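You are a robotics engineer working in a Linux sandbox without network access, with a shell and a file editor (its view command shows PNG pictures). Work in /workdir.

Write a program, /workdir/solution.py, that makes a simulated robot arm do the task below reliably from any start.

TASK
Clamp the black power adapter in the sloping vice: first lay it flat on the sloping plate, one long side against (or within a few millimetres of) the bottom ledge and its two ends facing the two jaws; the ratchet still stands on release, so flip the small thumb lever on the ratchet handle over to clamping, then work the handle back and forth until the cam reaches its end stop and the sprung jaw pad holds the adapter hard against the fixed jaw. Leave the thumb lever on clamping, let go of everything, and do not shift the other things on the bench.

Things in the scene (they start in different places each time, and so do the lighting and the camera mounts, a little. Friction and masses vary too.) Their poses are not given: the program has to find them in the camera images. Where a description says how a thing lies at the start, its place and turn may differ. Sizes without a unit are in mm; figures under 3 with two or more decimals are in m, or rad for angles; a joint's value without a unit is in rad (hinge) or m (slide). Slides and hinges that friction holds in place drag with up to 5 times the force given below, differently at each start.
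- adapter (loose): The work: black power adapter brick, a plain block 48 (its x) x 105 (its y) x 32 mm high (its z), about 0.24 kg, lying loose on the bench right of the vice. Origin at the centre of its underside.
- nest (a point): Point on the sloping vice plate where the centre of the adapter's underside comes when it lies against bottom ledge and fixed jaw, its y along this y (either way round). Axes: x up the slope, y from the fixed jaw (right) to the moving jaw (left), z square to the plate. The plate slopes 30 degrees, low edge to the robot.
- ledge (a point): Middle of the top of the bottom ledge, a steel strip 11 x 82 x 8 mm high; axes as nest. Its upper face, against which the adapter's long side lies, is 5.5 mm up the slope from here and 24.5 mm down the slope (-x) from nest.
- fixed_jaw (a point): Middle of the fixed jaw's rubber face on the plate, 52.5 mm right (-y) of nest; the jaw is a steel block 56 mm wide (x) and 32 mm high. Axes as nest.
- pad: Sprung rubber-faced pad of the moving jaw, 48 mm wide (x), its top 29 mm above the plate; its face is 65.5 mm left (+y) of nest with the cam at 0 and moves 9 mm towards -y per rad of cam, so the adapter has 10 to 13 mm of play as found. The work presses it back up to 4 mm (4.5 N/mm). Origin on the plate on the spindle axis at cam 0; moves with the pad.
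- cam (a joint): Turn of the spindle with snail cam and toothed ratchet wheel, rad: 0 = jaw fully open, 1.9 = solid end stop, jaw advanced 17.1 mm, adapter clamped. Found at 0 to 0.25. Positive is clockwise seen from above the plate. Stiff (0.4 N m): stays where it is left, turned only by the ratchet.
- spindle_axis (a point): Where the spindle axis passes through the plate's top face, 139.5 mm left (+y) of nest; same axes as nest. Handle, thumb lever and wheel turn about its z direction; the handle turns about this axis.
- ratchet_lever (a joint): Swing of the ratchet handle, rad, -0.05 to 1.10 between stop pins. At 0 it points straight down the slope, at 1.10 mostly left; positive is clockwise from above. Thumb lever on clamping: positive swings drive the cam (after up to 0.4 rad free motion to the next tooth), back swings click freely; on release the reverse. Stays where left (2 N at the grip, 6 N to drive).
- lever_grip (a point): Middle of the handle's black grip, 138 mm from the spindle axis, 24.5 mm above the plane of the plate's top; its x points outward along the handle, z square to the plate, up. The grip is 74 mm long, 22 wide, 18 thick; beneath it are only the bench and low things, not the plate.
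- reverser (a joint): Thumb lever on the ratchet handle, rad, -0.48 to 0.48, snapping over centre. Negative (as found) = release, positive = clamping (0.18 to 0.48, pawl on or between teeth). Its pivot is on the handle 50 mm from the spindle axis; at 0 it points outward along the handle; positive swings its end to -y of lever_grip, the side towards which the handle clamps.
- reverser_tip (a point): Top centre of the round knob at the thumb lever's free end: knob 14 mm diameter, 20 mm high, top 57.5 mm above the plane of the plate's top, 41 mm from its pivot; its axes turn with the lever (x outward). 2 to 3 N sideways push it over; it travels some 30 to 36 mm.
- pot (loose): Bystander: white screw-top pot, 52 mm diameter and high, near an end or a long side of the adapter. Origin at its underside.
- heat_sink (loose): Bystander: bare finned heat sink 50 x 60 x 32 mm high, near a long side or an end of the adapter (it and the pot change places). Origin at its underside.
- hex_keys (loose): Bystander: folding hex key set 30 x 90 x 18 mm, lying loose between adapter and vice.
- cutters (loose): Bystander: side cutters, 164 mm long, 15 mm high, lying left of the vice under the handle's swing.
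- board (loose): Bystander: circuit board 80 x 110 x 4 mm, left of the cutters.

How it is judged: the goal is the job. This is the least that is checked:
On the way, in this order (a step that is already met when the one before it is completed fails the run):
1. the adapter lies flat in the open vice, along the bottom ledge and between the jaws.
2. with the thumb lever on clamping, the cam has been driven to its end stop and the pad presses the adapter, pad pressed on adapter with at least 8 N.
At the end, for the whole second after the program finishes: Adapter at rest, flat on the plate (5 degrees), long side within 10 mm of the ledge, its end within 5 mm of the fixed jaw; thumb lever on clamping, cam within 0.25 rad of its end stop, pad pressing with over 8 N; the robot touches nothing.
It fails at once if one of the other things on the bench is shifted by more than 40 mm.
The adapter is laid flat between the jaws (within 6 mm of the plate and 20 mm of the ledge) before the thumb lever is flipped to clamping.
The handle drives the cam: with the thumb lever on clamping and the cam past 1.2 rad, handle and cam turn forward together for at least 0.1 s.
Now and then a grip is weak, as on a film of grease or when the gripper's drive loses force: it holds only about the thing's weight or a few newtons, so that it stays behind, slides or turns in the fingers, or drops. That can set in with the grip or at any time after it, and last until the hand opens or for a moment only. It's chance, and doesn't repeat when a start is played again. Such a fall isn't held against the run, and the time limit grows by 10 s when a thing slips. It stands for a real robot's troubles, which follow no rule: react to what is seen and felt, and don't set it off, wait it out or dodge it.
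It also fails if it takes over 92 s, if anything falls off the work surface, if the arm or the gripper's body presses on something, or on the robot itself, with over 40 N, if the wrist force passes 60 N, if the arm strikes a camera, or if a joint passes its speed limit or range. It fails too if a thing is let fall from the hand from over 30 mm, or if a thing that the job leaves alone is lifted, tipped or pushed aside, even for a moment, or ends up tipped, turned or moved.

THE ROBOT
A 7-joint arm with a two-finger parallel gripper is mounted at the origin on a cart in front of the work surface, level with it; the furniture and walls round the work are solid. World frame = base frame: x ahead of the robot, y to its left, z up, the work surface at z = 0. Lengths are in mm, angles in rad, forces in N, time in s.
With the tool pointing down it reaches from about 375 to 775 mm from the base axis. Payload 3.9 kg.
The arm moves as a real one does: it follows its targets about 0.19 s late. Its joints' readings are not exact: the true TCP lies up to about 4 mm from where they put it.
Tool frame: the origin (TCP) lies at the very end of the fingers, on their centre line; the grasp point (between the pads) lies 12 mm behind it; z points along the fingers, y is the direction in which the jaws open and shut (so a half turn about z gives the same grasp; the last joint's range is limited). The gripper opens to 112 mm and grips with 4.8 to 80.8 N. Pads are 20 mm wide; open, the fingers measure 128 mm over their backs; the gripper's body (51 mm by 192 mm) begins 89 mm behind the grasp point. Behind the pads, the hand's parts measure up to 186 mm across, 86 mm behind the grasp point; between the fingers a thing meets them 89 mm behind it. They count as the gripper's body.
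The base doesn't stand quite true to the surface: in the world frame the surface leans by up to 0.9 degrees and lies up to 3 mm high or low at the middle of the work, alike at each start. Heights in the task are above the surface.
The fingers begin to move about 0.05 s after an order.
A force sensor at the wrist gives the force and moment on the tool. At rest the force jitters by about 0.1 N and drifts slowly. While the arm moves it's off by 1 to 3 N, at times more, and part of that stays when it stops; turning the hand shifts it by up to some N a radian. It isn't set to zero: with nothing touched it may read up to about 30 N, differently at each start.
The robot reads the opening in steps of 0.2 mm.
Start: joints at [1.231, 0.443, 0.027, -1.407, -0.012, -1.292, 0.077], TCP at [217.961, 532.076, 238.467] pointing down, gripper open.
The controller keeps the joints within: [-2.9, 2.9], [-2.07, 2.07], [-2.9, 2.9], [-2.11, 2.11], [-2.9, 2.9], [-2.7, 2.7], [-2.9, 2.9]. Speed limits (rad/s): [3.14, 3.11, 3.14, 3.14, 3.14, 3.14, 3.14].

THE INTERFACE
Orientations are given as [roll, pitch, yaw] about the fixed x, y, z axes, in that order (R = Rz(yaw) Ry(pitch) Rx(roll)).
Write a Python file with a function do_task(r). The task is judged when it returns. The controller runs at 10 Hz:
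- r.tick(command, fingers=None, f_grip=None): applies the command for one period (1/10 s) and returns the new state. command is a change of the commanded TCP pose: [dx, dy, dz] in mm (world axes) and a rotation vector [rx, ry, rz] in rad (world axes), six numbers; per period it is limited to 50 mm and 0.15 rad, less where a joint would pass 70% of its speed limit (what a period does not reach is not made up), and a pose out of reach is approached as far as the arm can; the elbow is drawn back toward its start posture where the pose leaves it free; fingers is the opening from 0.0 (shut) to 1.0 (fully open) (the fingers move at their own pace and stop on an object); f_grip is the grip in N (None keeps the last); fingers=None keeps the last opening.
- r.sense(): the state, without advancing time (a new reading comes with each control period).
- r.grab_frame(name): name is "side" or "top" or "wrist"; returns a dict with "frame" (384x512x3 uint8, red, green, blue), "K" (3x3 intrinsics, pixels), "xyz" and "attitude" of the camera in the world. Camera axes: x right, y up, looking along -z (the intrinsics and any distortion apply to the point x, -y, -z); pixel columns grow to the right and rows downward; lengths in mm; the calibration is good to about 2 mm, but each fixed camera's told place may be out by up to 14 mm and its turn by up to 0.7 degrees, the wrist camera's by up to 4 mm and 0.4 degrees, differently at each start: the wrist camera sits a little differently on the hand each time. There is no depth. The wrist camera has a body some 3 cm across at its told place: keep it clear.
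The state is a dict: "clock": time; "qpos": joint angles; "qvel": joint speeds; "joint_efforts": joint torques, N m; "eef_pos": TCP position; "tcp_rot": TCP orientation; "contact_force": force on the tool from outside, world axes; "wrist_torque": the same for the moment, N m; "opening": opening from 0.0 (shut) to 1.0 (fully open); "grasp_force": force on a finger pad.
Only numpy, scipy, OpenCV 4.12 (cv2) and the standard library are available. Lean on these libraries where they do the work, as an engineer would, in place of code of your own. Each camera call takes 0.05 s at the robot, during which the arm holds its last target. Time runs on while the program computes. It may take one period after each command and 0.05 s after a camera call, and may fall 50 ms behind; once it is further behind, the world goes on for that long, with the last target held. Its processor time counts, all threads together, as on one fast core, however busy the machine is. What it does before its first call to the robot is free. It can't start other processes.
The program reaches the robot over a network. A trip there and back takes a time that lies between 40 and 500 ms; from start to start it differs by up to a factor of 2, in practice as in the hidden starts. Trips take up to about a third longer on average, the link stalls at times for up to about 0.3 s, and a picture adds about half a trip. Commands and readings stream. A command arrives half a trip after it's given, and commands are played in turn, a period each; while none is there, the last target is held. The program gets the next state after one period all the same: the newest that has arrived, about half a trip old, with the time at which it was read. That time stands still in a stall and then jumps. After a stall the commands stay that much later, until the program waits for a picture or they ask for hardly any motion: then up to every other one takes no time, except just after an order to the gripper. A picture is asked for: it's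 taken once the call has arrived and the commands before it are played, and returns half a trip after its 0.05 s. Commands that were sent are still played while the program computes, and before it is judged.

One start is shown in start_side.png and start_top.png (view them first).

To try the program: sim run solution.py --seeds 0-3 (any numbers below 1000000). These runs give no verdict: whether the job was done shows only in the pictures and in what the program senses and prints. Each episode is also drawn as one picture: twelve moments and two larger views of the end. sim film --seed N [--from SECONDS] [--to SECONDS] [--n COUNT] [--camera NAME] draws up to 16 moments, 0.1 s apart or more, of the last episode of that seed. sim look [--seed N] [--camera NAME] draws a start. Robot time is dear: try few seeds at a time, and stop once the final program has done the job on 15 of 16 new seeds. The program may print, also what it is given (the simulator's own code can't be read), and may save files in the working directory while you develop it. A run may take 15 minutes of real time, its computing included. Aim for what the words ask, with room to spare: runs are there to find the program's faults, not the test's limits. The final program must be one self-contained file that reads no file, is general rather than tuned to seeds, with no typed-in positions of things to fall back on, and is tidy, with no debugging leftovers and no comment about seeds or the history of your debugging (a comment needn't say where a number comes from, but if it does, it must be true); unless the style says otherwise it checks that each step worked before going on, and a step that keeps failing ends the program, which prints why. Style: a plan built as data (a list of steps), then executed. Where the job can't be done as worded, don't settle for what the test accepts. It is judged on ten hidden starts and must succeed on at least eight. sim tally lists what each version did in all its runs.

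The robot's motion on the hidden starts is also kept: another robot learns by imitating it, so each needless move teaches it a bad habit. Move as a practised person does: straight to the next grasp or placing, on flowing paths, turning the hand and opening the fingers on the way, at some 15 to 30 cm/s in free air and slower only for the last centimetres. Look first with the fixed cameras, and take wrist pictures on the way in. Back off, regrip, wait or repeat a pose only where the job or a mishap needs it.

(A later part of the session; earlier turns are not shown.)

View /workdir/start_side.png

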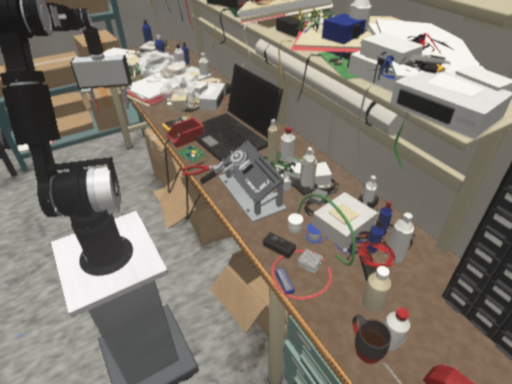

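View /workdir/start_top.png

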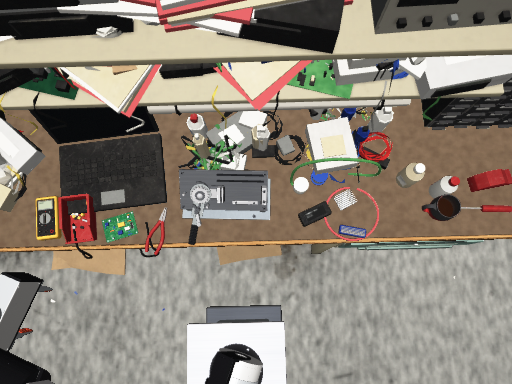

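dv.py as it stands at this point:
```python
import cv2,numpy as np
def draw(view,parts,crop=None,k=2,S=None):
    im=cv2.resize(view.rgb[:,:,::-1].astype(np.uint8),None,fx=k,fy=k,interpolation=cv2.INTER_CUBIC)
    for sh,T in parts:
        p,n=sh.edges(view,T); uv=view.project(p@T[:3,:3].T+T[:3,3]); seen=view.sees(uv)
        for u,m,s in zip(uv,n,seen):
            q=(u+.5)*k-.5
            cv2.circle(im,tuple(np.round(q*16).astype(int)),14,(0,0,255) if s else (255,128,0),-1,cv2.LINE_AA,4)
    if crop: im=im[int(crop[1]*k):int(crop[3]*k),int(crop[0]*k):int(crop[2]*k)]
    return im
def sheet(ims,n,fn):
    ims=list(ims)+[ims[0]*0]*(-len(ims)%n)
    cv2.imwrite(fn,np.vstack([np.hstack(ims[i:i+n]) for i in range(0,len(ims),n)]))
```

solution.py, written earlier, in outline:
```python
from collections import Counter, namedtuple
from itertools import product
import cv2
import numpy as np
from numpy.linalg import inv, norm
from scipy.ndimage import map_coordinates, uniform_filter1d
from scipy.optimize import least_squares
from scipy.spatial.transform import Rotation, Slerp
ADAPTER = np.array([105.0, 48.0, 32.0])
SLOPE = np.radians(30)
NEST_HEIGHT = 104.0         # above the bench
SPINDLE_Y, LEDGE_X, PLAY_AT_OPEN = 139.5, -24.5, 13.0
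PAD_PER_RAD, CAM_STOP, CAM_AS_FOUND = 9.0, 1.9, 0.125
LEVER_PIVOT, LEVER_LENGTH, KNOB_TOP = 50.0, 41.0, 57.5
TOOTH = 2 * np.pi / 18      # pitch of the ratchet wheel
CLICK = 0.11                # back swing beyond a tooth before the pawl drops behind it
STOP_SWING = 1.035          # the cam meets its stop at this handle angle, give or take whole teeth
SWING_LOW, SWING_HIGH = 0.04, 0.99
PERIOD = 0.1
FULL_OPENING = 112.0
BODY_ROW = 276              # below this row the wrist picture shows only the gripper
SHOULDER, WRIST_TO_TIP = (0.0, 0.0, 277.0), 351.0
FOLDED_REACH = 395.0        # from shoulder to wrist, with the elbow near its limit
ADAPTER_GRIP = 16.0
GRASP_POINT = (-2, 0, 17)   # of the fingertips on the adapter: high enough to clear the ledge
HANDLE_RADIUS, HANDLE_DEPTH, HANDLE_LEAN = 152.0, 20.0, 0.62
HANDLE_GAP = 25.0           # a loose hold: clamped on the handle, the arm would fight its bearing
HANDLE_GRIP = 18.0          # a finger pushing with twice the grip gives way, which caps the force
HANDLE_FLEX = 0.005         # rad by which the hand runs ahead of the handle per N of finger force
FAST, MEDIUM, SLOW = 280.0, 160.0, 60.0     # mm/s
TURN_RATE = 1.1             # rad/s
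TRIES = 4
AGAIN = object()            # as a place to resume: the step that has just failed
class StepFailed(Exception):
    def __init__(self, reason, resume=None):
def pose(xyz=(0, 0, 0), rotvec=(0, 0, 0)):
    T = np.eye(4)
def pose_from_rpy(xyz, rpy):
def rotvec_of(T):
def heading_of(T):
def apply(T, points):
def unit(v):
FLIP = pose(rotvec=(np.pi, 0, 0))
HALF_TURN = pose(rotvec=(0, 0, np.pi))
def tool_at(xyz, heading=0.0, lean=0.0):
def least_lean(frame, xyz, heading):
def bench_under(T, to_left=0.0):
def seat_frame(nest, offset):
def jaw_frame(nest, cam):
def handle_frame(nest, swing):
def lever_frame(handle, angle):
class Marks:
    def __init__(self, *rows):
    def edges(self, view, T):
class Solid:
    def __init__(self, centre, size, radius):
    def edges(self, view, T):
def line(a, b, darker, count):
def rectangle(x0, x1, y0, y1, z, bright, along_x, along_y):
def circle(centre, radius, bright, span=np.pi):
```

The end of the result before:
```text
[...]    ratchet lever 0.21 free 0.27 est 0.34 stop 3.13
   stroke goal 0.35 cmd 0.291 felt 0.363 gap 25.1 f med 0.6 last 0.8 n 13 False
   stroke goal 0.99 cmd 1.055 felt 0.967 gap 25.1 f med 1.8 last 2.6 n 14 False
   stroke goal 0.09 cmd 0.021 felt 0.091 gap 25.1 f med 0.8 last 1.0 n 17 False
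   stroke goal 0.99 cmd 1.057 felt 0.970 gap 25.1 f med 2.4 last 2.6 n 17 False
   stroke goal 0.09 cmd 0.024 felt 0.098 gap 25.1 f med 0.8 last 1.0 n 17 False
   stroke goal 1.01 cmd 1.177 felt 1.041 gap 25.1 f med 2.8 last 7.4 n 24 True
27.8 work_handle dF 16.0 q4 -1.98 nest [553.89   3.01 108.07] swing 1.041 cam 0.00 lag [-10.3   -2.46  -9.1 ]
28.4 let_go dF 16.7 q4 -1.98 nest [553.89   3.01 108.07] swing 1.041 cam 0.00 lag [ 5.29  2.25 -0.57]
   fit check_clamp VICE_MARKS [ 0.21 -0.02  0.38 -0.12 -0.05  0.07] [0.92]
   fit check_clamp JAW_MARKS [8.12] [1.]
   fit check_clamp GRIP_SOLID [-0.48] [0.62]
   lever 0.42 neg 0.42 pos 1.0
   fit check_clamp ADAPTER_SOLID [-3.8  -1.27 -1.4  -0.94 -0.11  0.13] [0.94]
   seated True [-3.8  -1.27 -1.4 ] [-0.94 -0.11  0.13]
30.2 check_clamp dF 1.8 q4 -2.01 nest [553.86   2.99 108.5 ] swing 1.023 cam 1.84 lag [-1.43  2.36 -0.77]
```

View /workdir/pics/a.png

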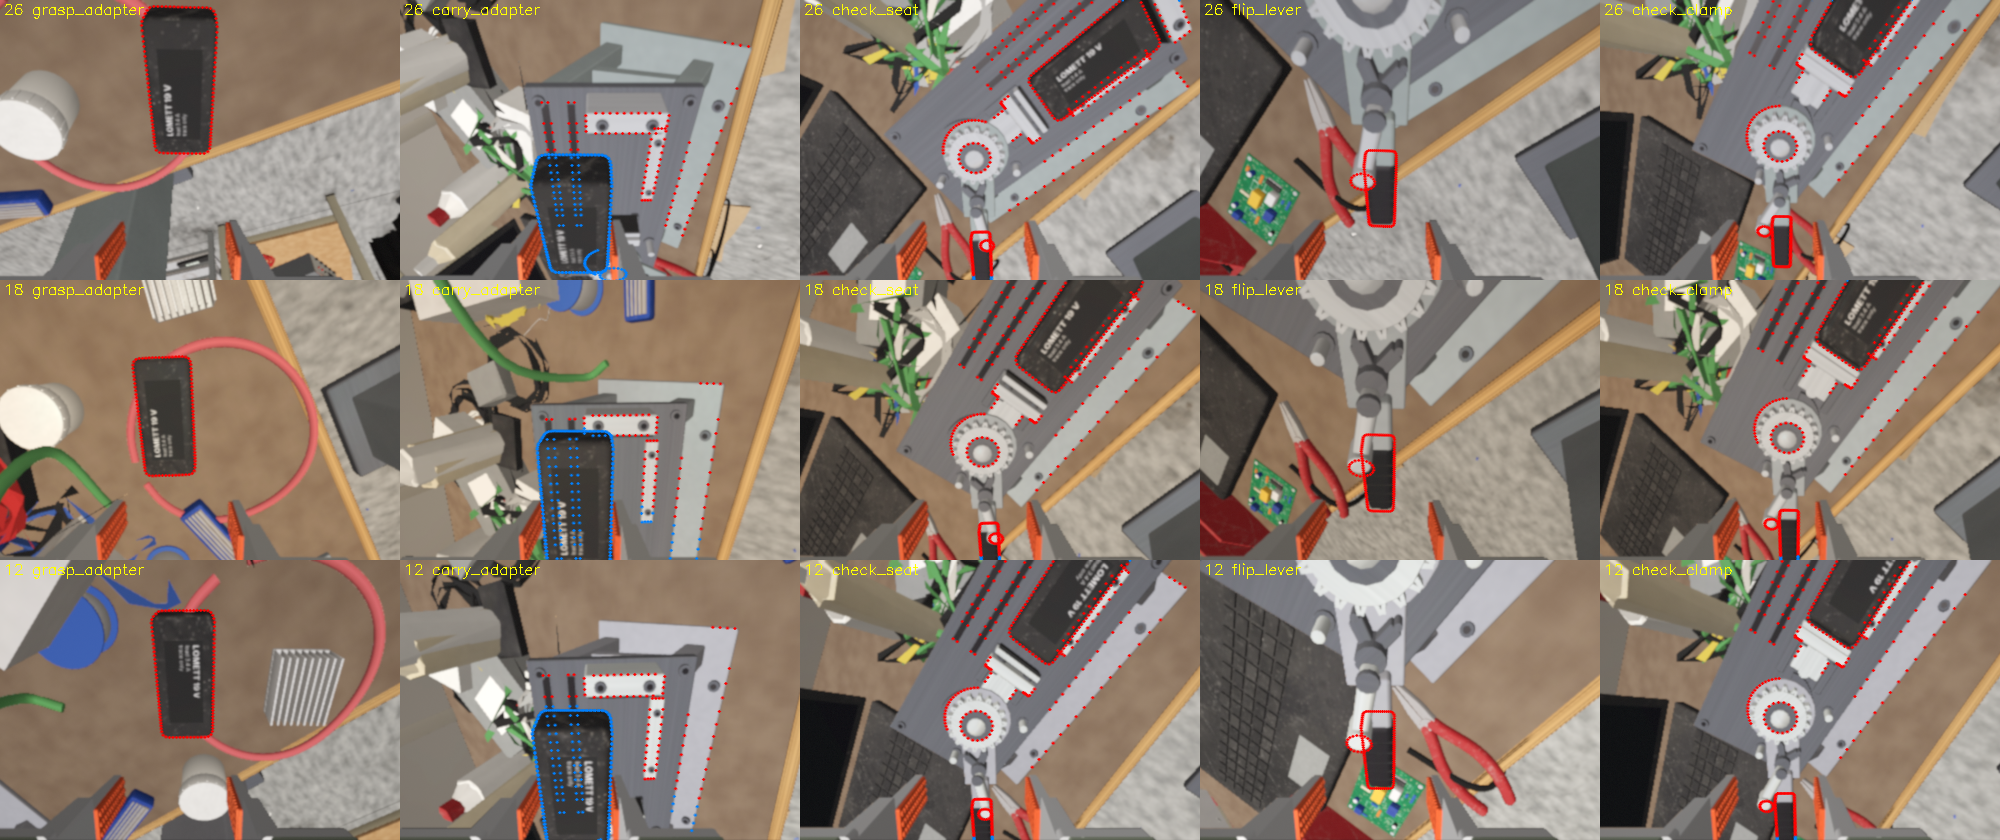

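```bash
cd /workdir; cat > t7.py <<'E'
import pickle,sys; from solution import *
np.set_printoptions(precision=2,suppress=True,linewidth=220)
L=pickle.load(open('d/r26.pkl','rb'))
for t in L['ticks'][:62:2]: s=t[4];print(round(s['clock'],1),t[1][:3,3].round(),s['eef_pos'].round(),s['qpos'],s['qvel'])
L=pickle.load(open('d/r18.pkl','rb'));_,N,H=[n for n in L['nests'] if n[0]=='lay_adapter'][0]
print(H[:3,3],[n for n in L['nests'] if n[0]=='grasp_adapter'][0][2][:3,3])
for t in L['ticks']:
    s=t[4]
    if t[0]=='lay_adapter': print(round(s['clock'],1),(inv(N)@t[1]@H)[:3,3],(inv(N)@pose_from_rpy(s['eef_pos'],s['tcp_rot'])@H)[:3,3],N[:3,:3].T@s['contact_force'],round(s['opening']*112,1))
E
python3 t7.py; python3 - <<'E'
import pickle; from dv import *; import solution
ims=[]
for i in (18,12):
    v=pickle.load(open(f'd/r{i}.pkl','rb'))['views'][3];ims.append(draw(v,v.fits[1:],(160,90,360,280),4.5))
sheet(ims,2,'pics/a.png')
E
```

View /workdir/pics/a.png

```text
0.5 [218. 531. 238.] [218. 532. 238.] [ 1.23  0.44  0.03 -1.41 -0.01 -1.29  0.08] [ 0. -0.  0.  0. -0. -0.  0.]
0.7 [221. 521. 238.] [218. 532. 238.] [ 1.23  0.44  0.03 -1.41 -0.01 -1.29  0.08] [ 0. -0. -0.  0.  0. -0.  0.]
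0.9 [232. 489. 237.] [218. 526. 238.] [ 1.23  0.43  0.02 -1.42 -0.01 -1.29  0.08] [-0.04 -0.1  -0.07 -0.17  0.06  0.06 -0.  ]
1.1 [248. 439. 235.] [228. 499. 237.] [ 1.21  0.4  -0.   -1.48  0.   -1.27  0.08] [-0.13 -0.23 -0.17 -0.36  0.09  0.09  0.  ]
1.3 [265. 385. 234.] [243. 457. 237.] [ 1.18  0.35 -0.04 -1.55  0.02 -1.25  0.07] [-0.19 -0.28 -0.22 -0.43  0.09  0.09 -0.04]
1.5 [283. 332. 232.] [260. 405. 236.] [ 1.14  0.29 -0.09 -1.64  0.04 -1.24  0.06] [-0.24 -0.26 -0.24 -0.39  0.07  0.07 -0.09]
1.7 [300. 279. 231.] [277. 354. 234.] [ 1.09  0.25 -0.13 -1.71  0.05 -1.23  0.04] [-0.29 -0.22 -0.24 -0.32  0.05  0.04 -0.13]
1.9 [317. 226. 229.] [295. 299. 233.] [ 1.02  0.21 -0.18 -1.76  0.06 -1.22  0.01] [-0.34 -0.16 -0.24 -0.24  0.03  0.01 -0.18]
2.1 [335. 173. 228.] [312. 246. 231.] [ 0.95  0.18 -0.23 -1.8   0.06 -1.22 -0.03] [-0.4  -0.1  -0.24 -0.15  0.01 -0.   -0.23]
2.3 [352. 119. 226.] [331. 193. 229.] [ 0.86  0.17 -0.28 -1.83  0.07 -1.22 -0.09] [-0.46 -0.01 -0.24 -0.07  0.01  0.   -0.28]
2.5 [369.  66. 225.] [349. 141. 229.] [ 0.77  0.17 -0.33 -1.83  0.07 -1.23 -0.15] [-0.52  0.01 -0.22  0.    0.02 -0.03 -0.32]
2.7 [387.  13. 223.] [364.  84. 227.] [ 0.65  0.19 -0.37 -1.82  0.07 -1.23 -0.22] [-0.58  0.15 -0.18  0.12  0.03 -0.04 -0.34]
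2.9 [404. -40. 221.] [379.  36. 226.] [ 0.54  0.23 -0.4  -1.8   0.08 -1.24 -0.28] [-0.63  0.21 -0.12  0.19  0.04 -0.06 -0.33]
3.1 [420. -93. 218.] [397. -19. 224.] [ 0.41  0.28 -0.42 -1.75  0.09 -1.26 -0.34] [-0.66  0.28 -0.06  0.28  0.05 -0.08 -0.29]
3.3 [ 429. -146.  209.] [414. -72. 222.] [ 0.27  0.34 -0.42 -1.68  0.1  -1.28 -0.4 ] [-0.68  0.33 -0.    0.35  0.05 -0.12 -0.22]
3.5 [ 432. -199.  191.] [ 424. -124.  217.] [ 0.15  0.4  -0.42 -1.61  0.11 -1.3  -0.43] [-0.69  0.4   0.03  0.39  0.05 -0.17 -0.17]
3.7 [ 432. -251.  172.] [ 430. -181.  203.] [-0.    0.5  -0.4  -1.52  0.12 -1.35 -0.46] [-0.68  0.49  0.12  0.45  0.01 -0.24 -0.07]
3.9 [ 432. -303.  152.] [ 431. -232.  184.] [-0.14  0.6  -0.37 -1.43  0.12 -1.4  -0.46] [-0.65  0.53  0.16  0.55 -0.   -0.32 -0.  ]
4.1 [ 432. -356.  132.] [ 432. -286.  164.] [-0.27  0.72 -0.34 -1.3   0.11 -1.48 -0.45] [-0.61  0.57  0.19  0.68 -0.09 -0.4   0.12]
4.3 [ 432. -405.  113.] [ 433. -338.  145.] [-0.39  0.83 -0.3  -1.14  0.08 -1.57 -0.42] [-0.57  0.62  0.23  0.85 -0.14 -0.52  0.2 ]
4.5 [ 432. -437.  101.] [ 433. -387.  126.] [-0.49  0.95 -0.25 -0.97  0.05 -1.68 -0.38] [-0.5   0.61  0.26  0.94 -0.18 -0.57  0.22]
4.7 [ 432. -447.   97.] [ 433. -425.  111.] [-0.57  1.06 -0.2  -0.8   0.02 -1.78 -0.34] [-0.31  0.42  0.23  0.69 -0.18 -0.43  0.17]
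4.9 [ 432. -447.   97.] [ 432. -444.  103.] [-0.62  1.12 -0.16 -0.7  -0.01 -1.84 -0.31] [-0.11  0.12  0.16  0.23 -0.14 -0.17  0.09]
5.2 [ 435. -448.   95.] [ 433. -447.   99.] [-0.63  1.13 -0.12 -0.68 -0.04 -1.86 -0.29] [-0.02  0.01  0.06  0.02 -0.06 -0.01  0.03]
5.4 [ 449. -455.   81.] [ 435. -448.   97.] [-0.64  1.14 -0.1  -0.67 -0.06 -1.87 -0.29] [-0.04  0.08  0.14  0.16 -0.09 -0.07  0.05]
5.6 [ 471. -466.   61.] [ 447. -454.   87.] [-0.65  1.18 -0.06 -0.59 -0.09 -1.9  -0.27] [-0.06  0.34  0.24  0.6  -0.16 -0.25  0.09]
5.8 [ 487. -473.   43.] [ 465. -462.   69.] [-0.66  1.27 -0.01 -0.44 -0.13 -1.97 -0.26] [-0.04  0.5   0.28  0.91 -0.24 -0.43  0.04]
6.0 [ 491. -475.   30.] [ 479. -471.   53.] [-0.67  1.37  0.14 -0.25 -0.27 -2.06 -0.25] [-0.11  0.31  1.53  0.67 -1.48 -0.44  0.05]
6.2 [ 491. -475.   21.] [ 488. -471.   37.] [-0.69  1.4   0.44 -0.18 -0.55 -2.12 -0.24] [-0.11  0.03  0.93 -0.   -0.82 -0.04  0.1 ]
6.4 [ 491. -475.   18.] [ 486. -472.   25.] [-0.71  1.4   0.53 -0.21 -0.63 -2.11 -0.21] [-0.07 -0.01  0.16 -0.22 -0.13  0.14  0.09]
6.6 [ 491. -475.   18.] [ 486. -473.   22.] [-0.72  1.39  0.55 -0.24 -0.64 -2.09 -0.2 ] [-0.02 -0.05  0.04 -0.08 -0.03  0.05  0.03]
[ 6.41  0.06 17.27] [ 4.74  0.   14.32]
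9.7 [30.68 -3.45 44.66] [31.84 -4.22 46.12] [-2.74 -6.09  0.33] 47.8
9.8 [28.7  -2.63 42.06] [31.95 -3.71 46.03] [-2.54 -6.18  0.34] 47.8
9.9 [24.25 -0.79 36.25] [32.1  -3.56 45.99] [-2.14 -6.4   0.66] 47.8
10.0 [18.18  1.72 28.3 ] [31.91 -3.27 45.4 ] [-1.9  -6.32  0.83] 47.8
10.1 [12.35  4.03 20.46] [28.76 -1.67 40.86] [-2.25 -6.37  0.97] 47.8
10.2 [ 8.07  5.44 14.08] [23.57  0.63 34.1 ] [-2.22 -6.41  0.29] 47.8
10.3 [5.43 5.91 9.3 ] [18.92  2.51 28.  ] [-3.23 -5.98 -0.07] 47.8
10.4 [3.69 5.94 5.7 ] [13.87  4.24 21.13] [-2.85 -6.68  0.64] 47.8
10.5 [2.27 5.94 3.04] [ 9.69  5.15 14.95] [-2.47 -6.29 -0.03] 47.8
10.6 [1.15 5.94 1.23] [ 7.05  5.62 10.32] [-2.74 -6.02 -0.02] 47.8
10.7 [0.39 5.94 0.09] [4.83 5.93 6.5 ] [-2.41 -6.54 -0.01] 47.8
10.8 [ 0.06  5.94 -0.42] [3.07 6.09 3.7 ] [-2.25 -6.24 -0.07] 47.8
10.9 [-0.    5.94 -0.5 ] [1.87 6.12 1.86] [-1.88 -5.58  3.48] 47.8
11.0 [-0.    5.94 -0.5 ] [1.68 6.07 1.52] [ 0.64 -4.1  23.77] 47.8
11.1 [-0.    5.94 -0.5 ] [1.72 6.06 1.47] [ 1.43 -4.37 26.03] 47.8
11.2 [-0.    5.94 -0.5 ] [1.1  5.9  0.84] [-1.62 -6.14  2.34] 52.1
```

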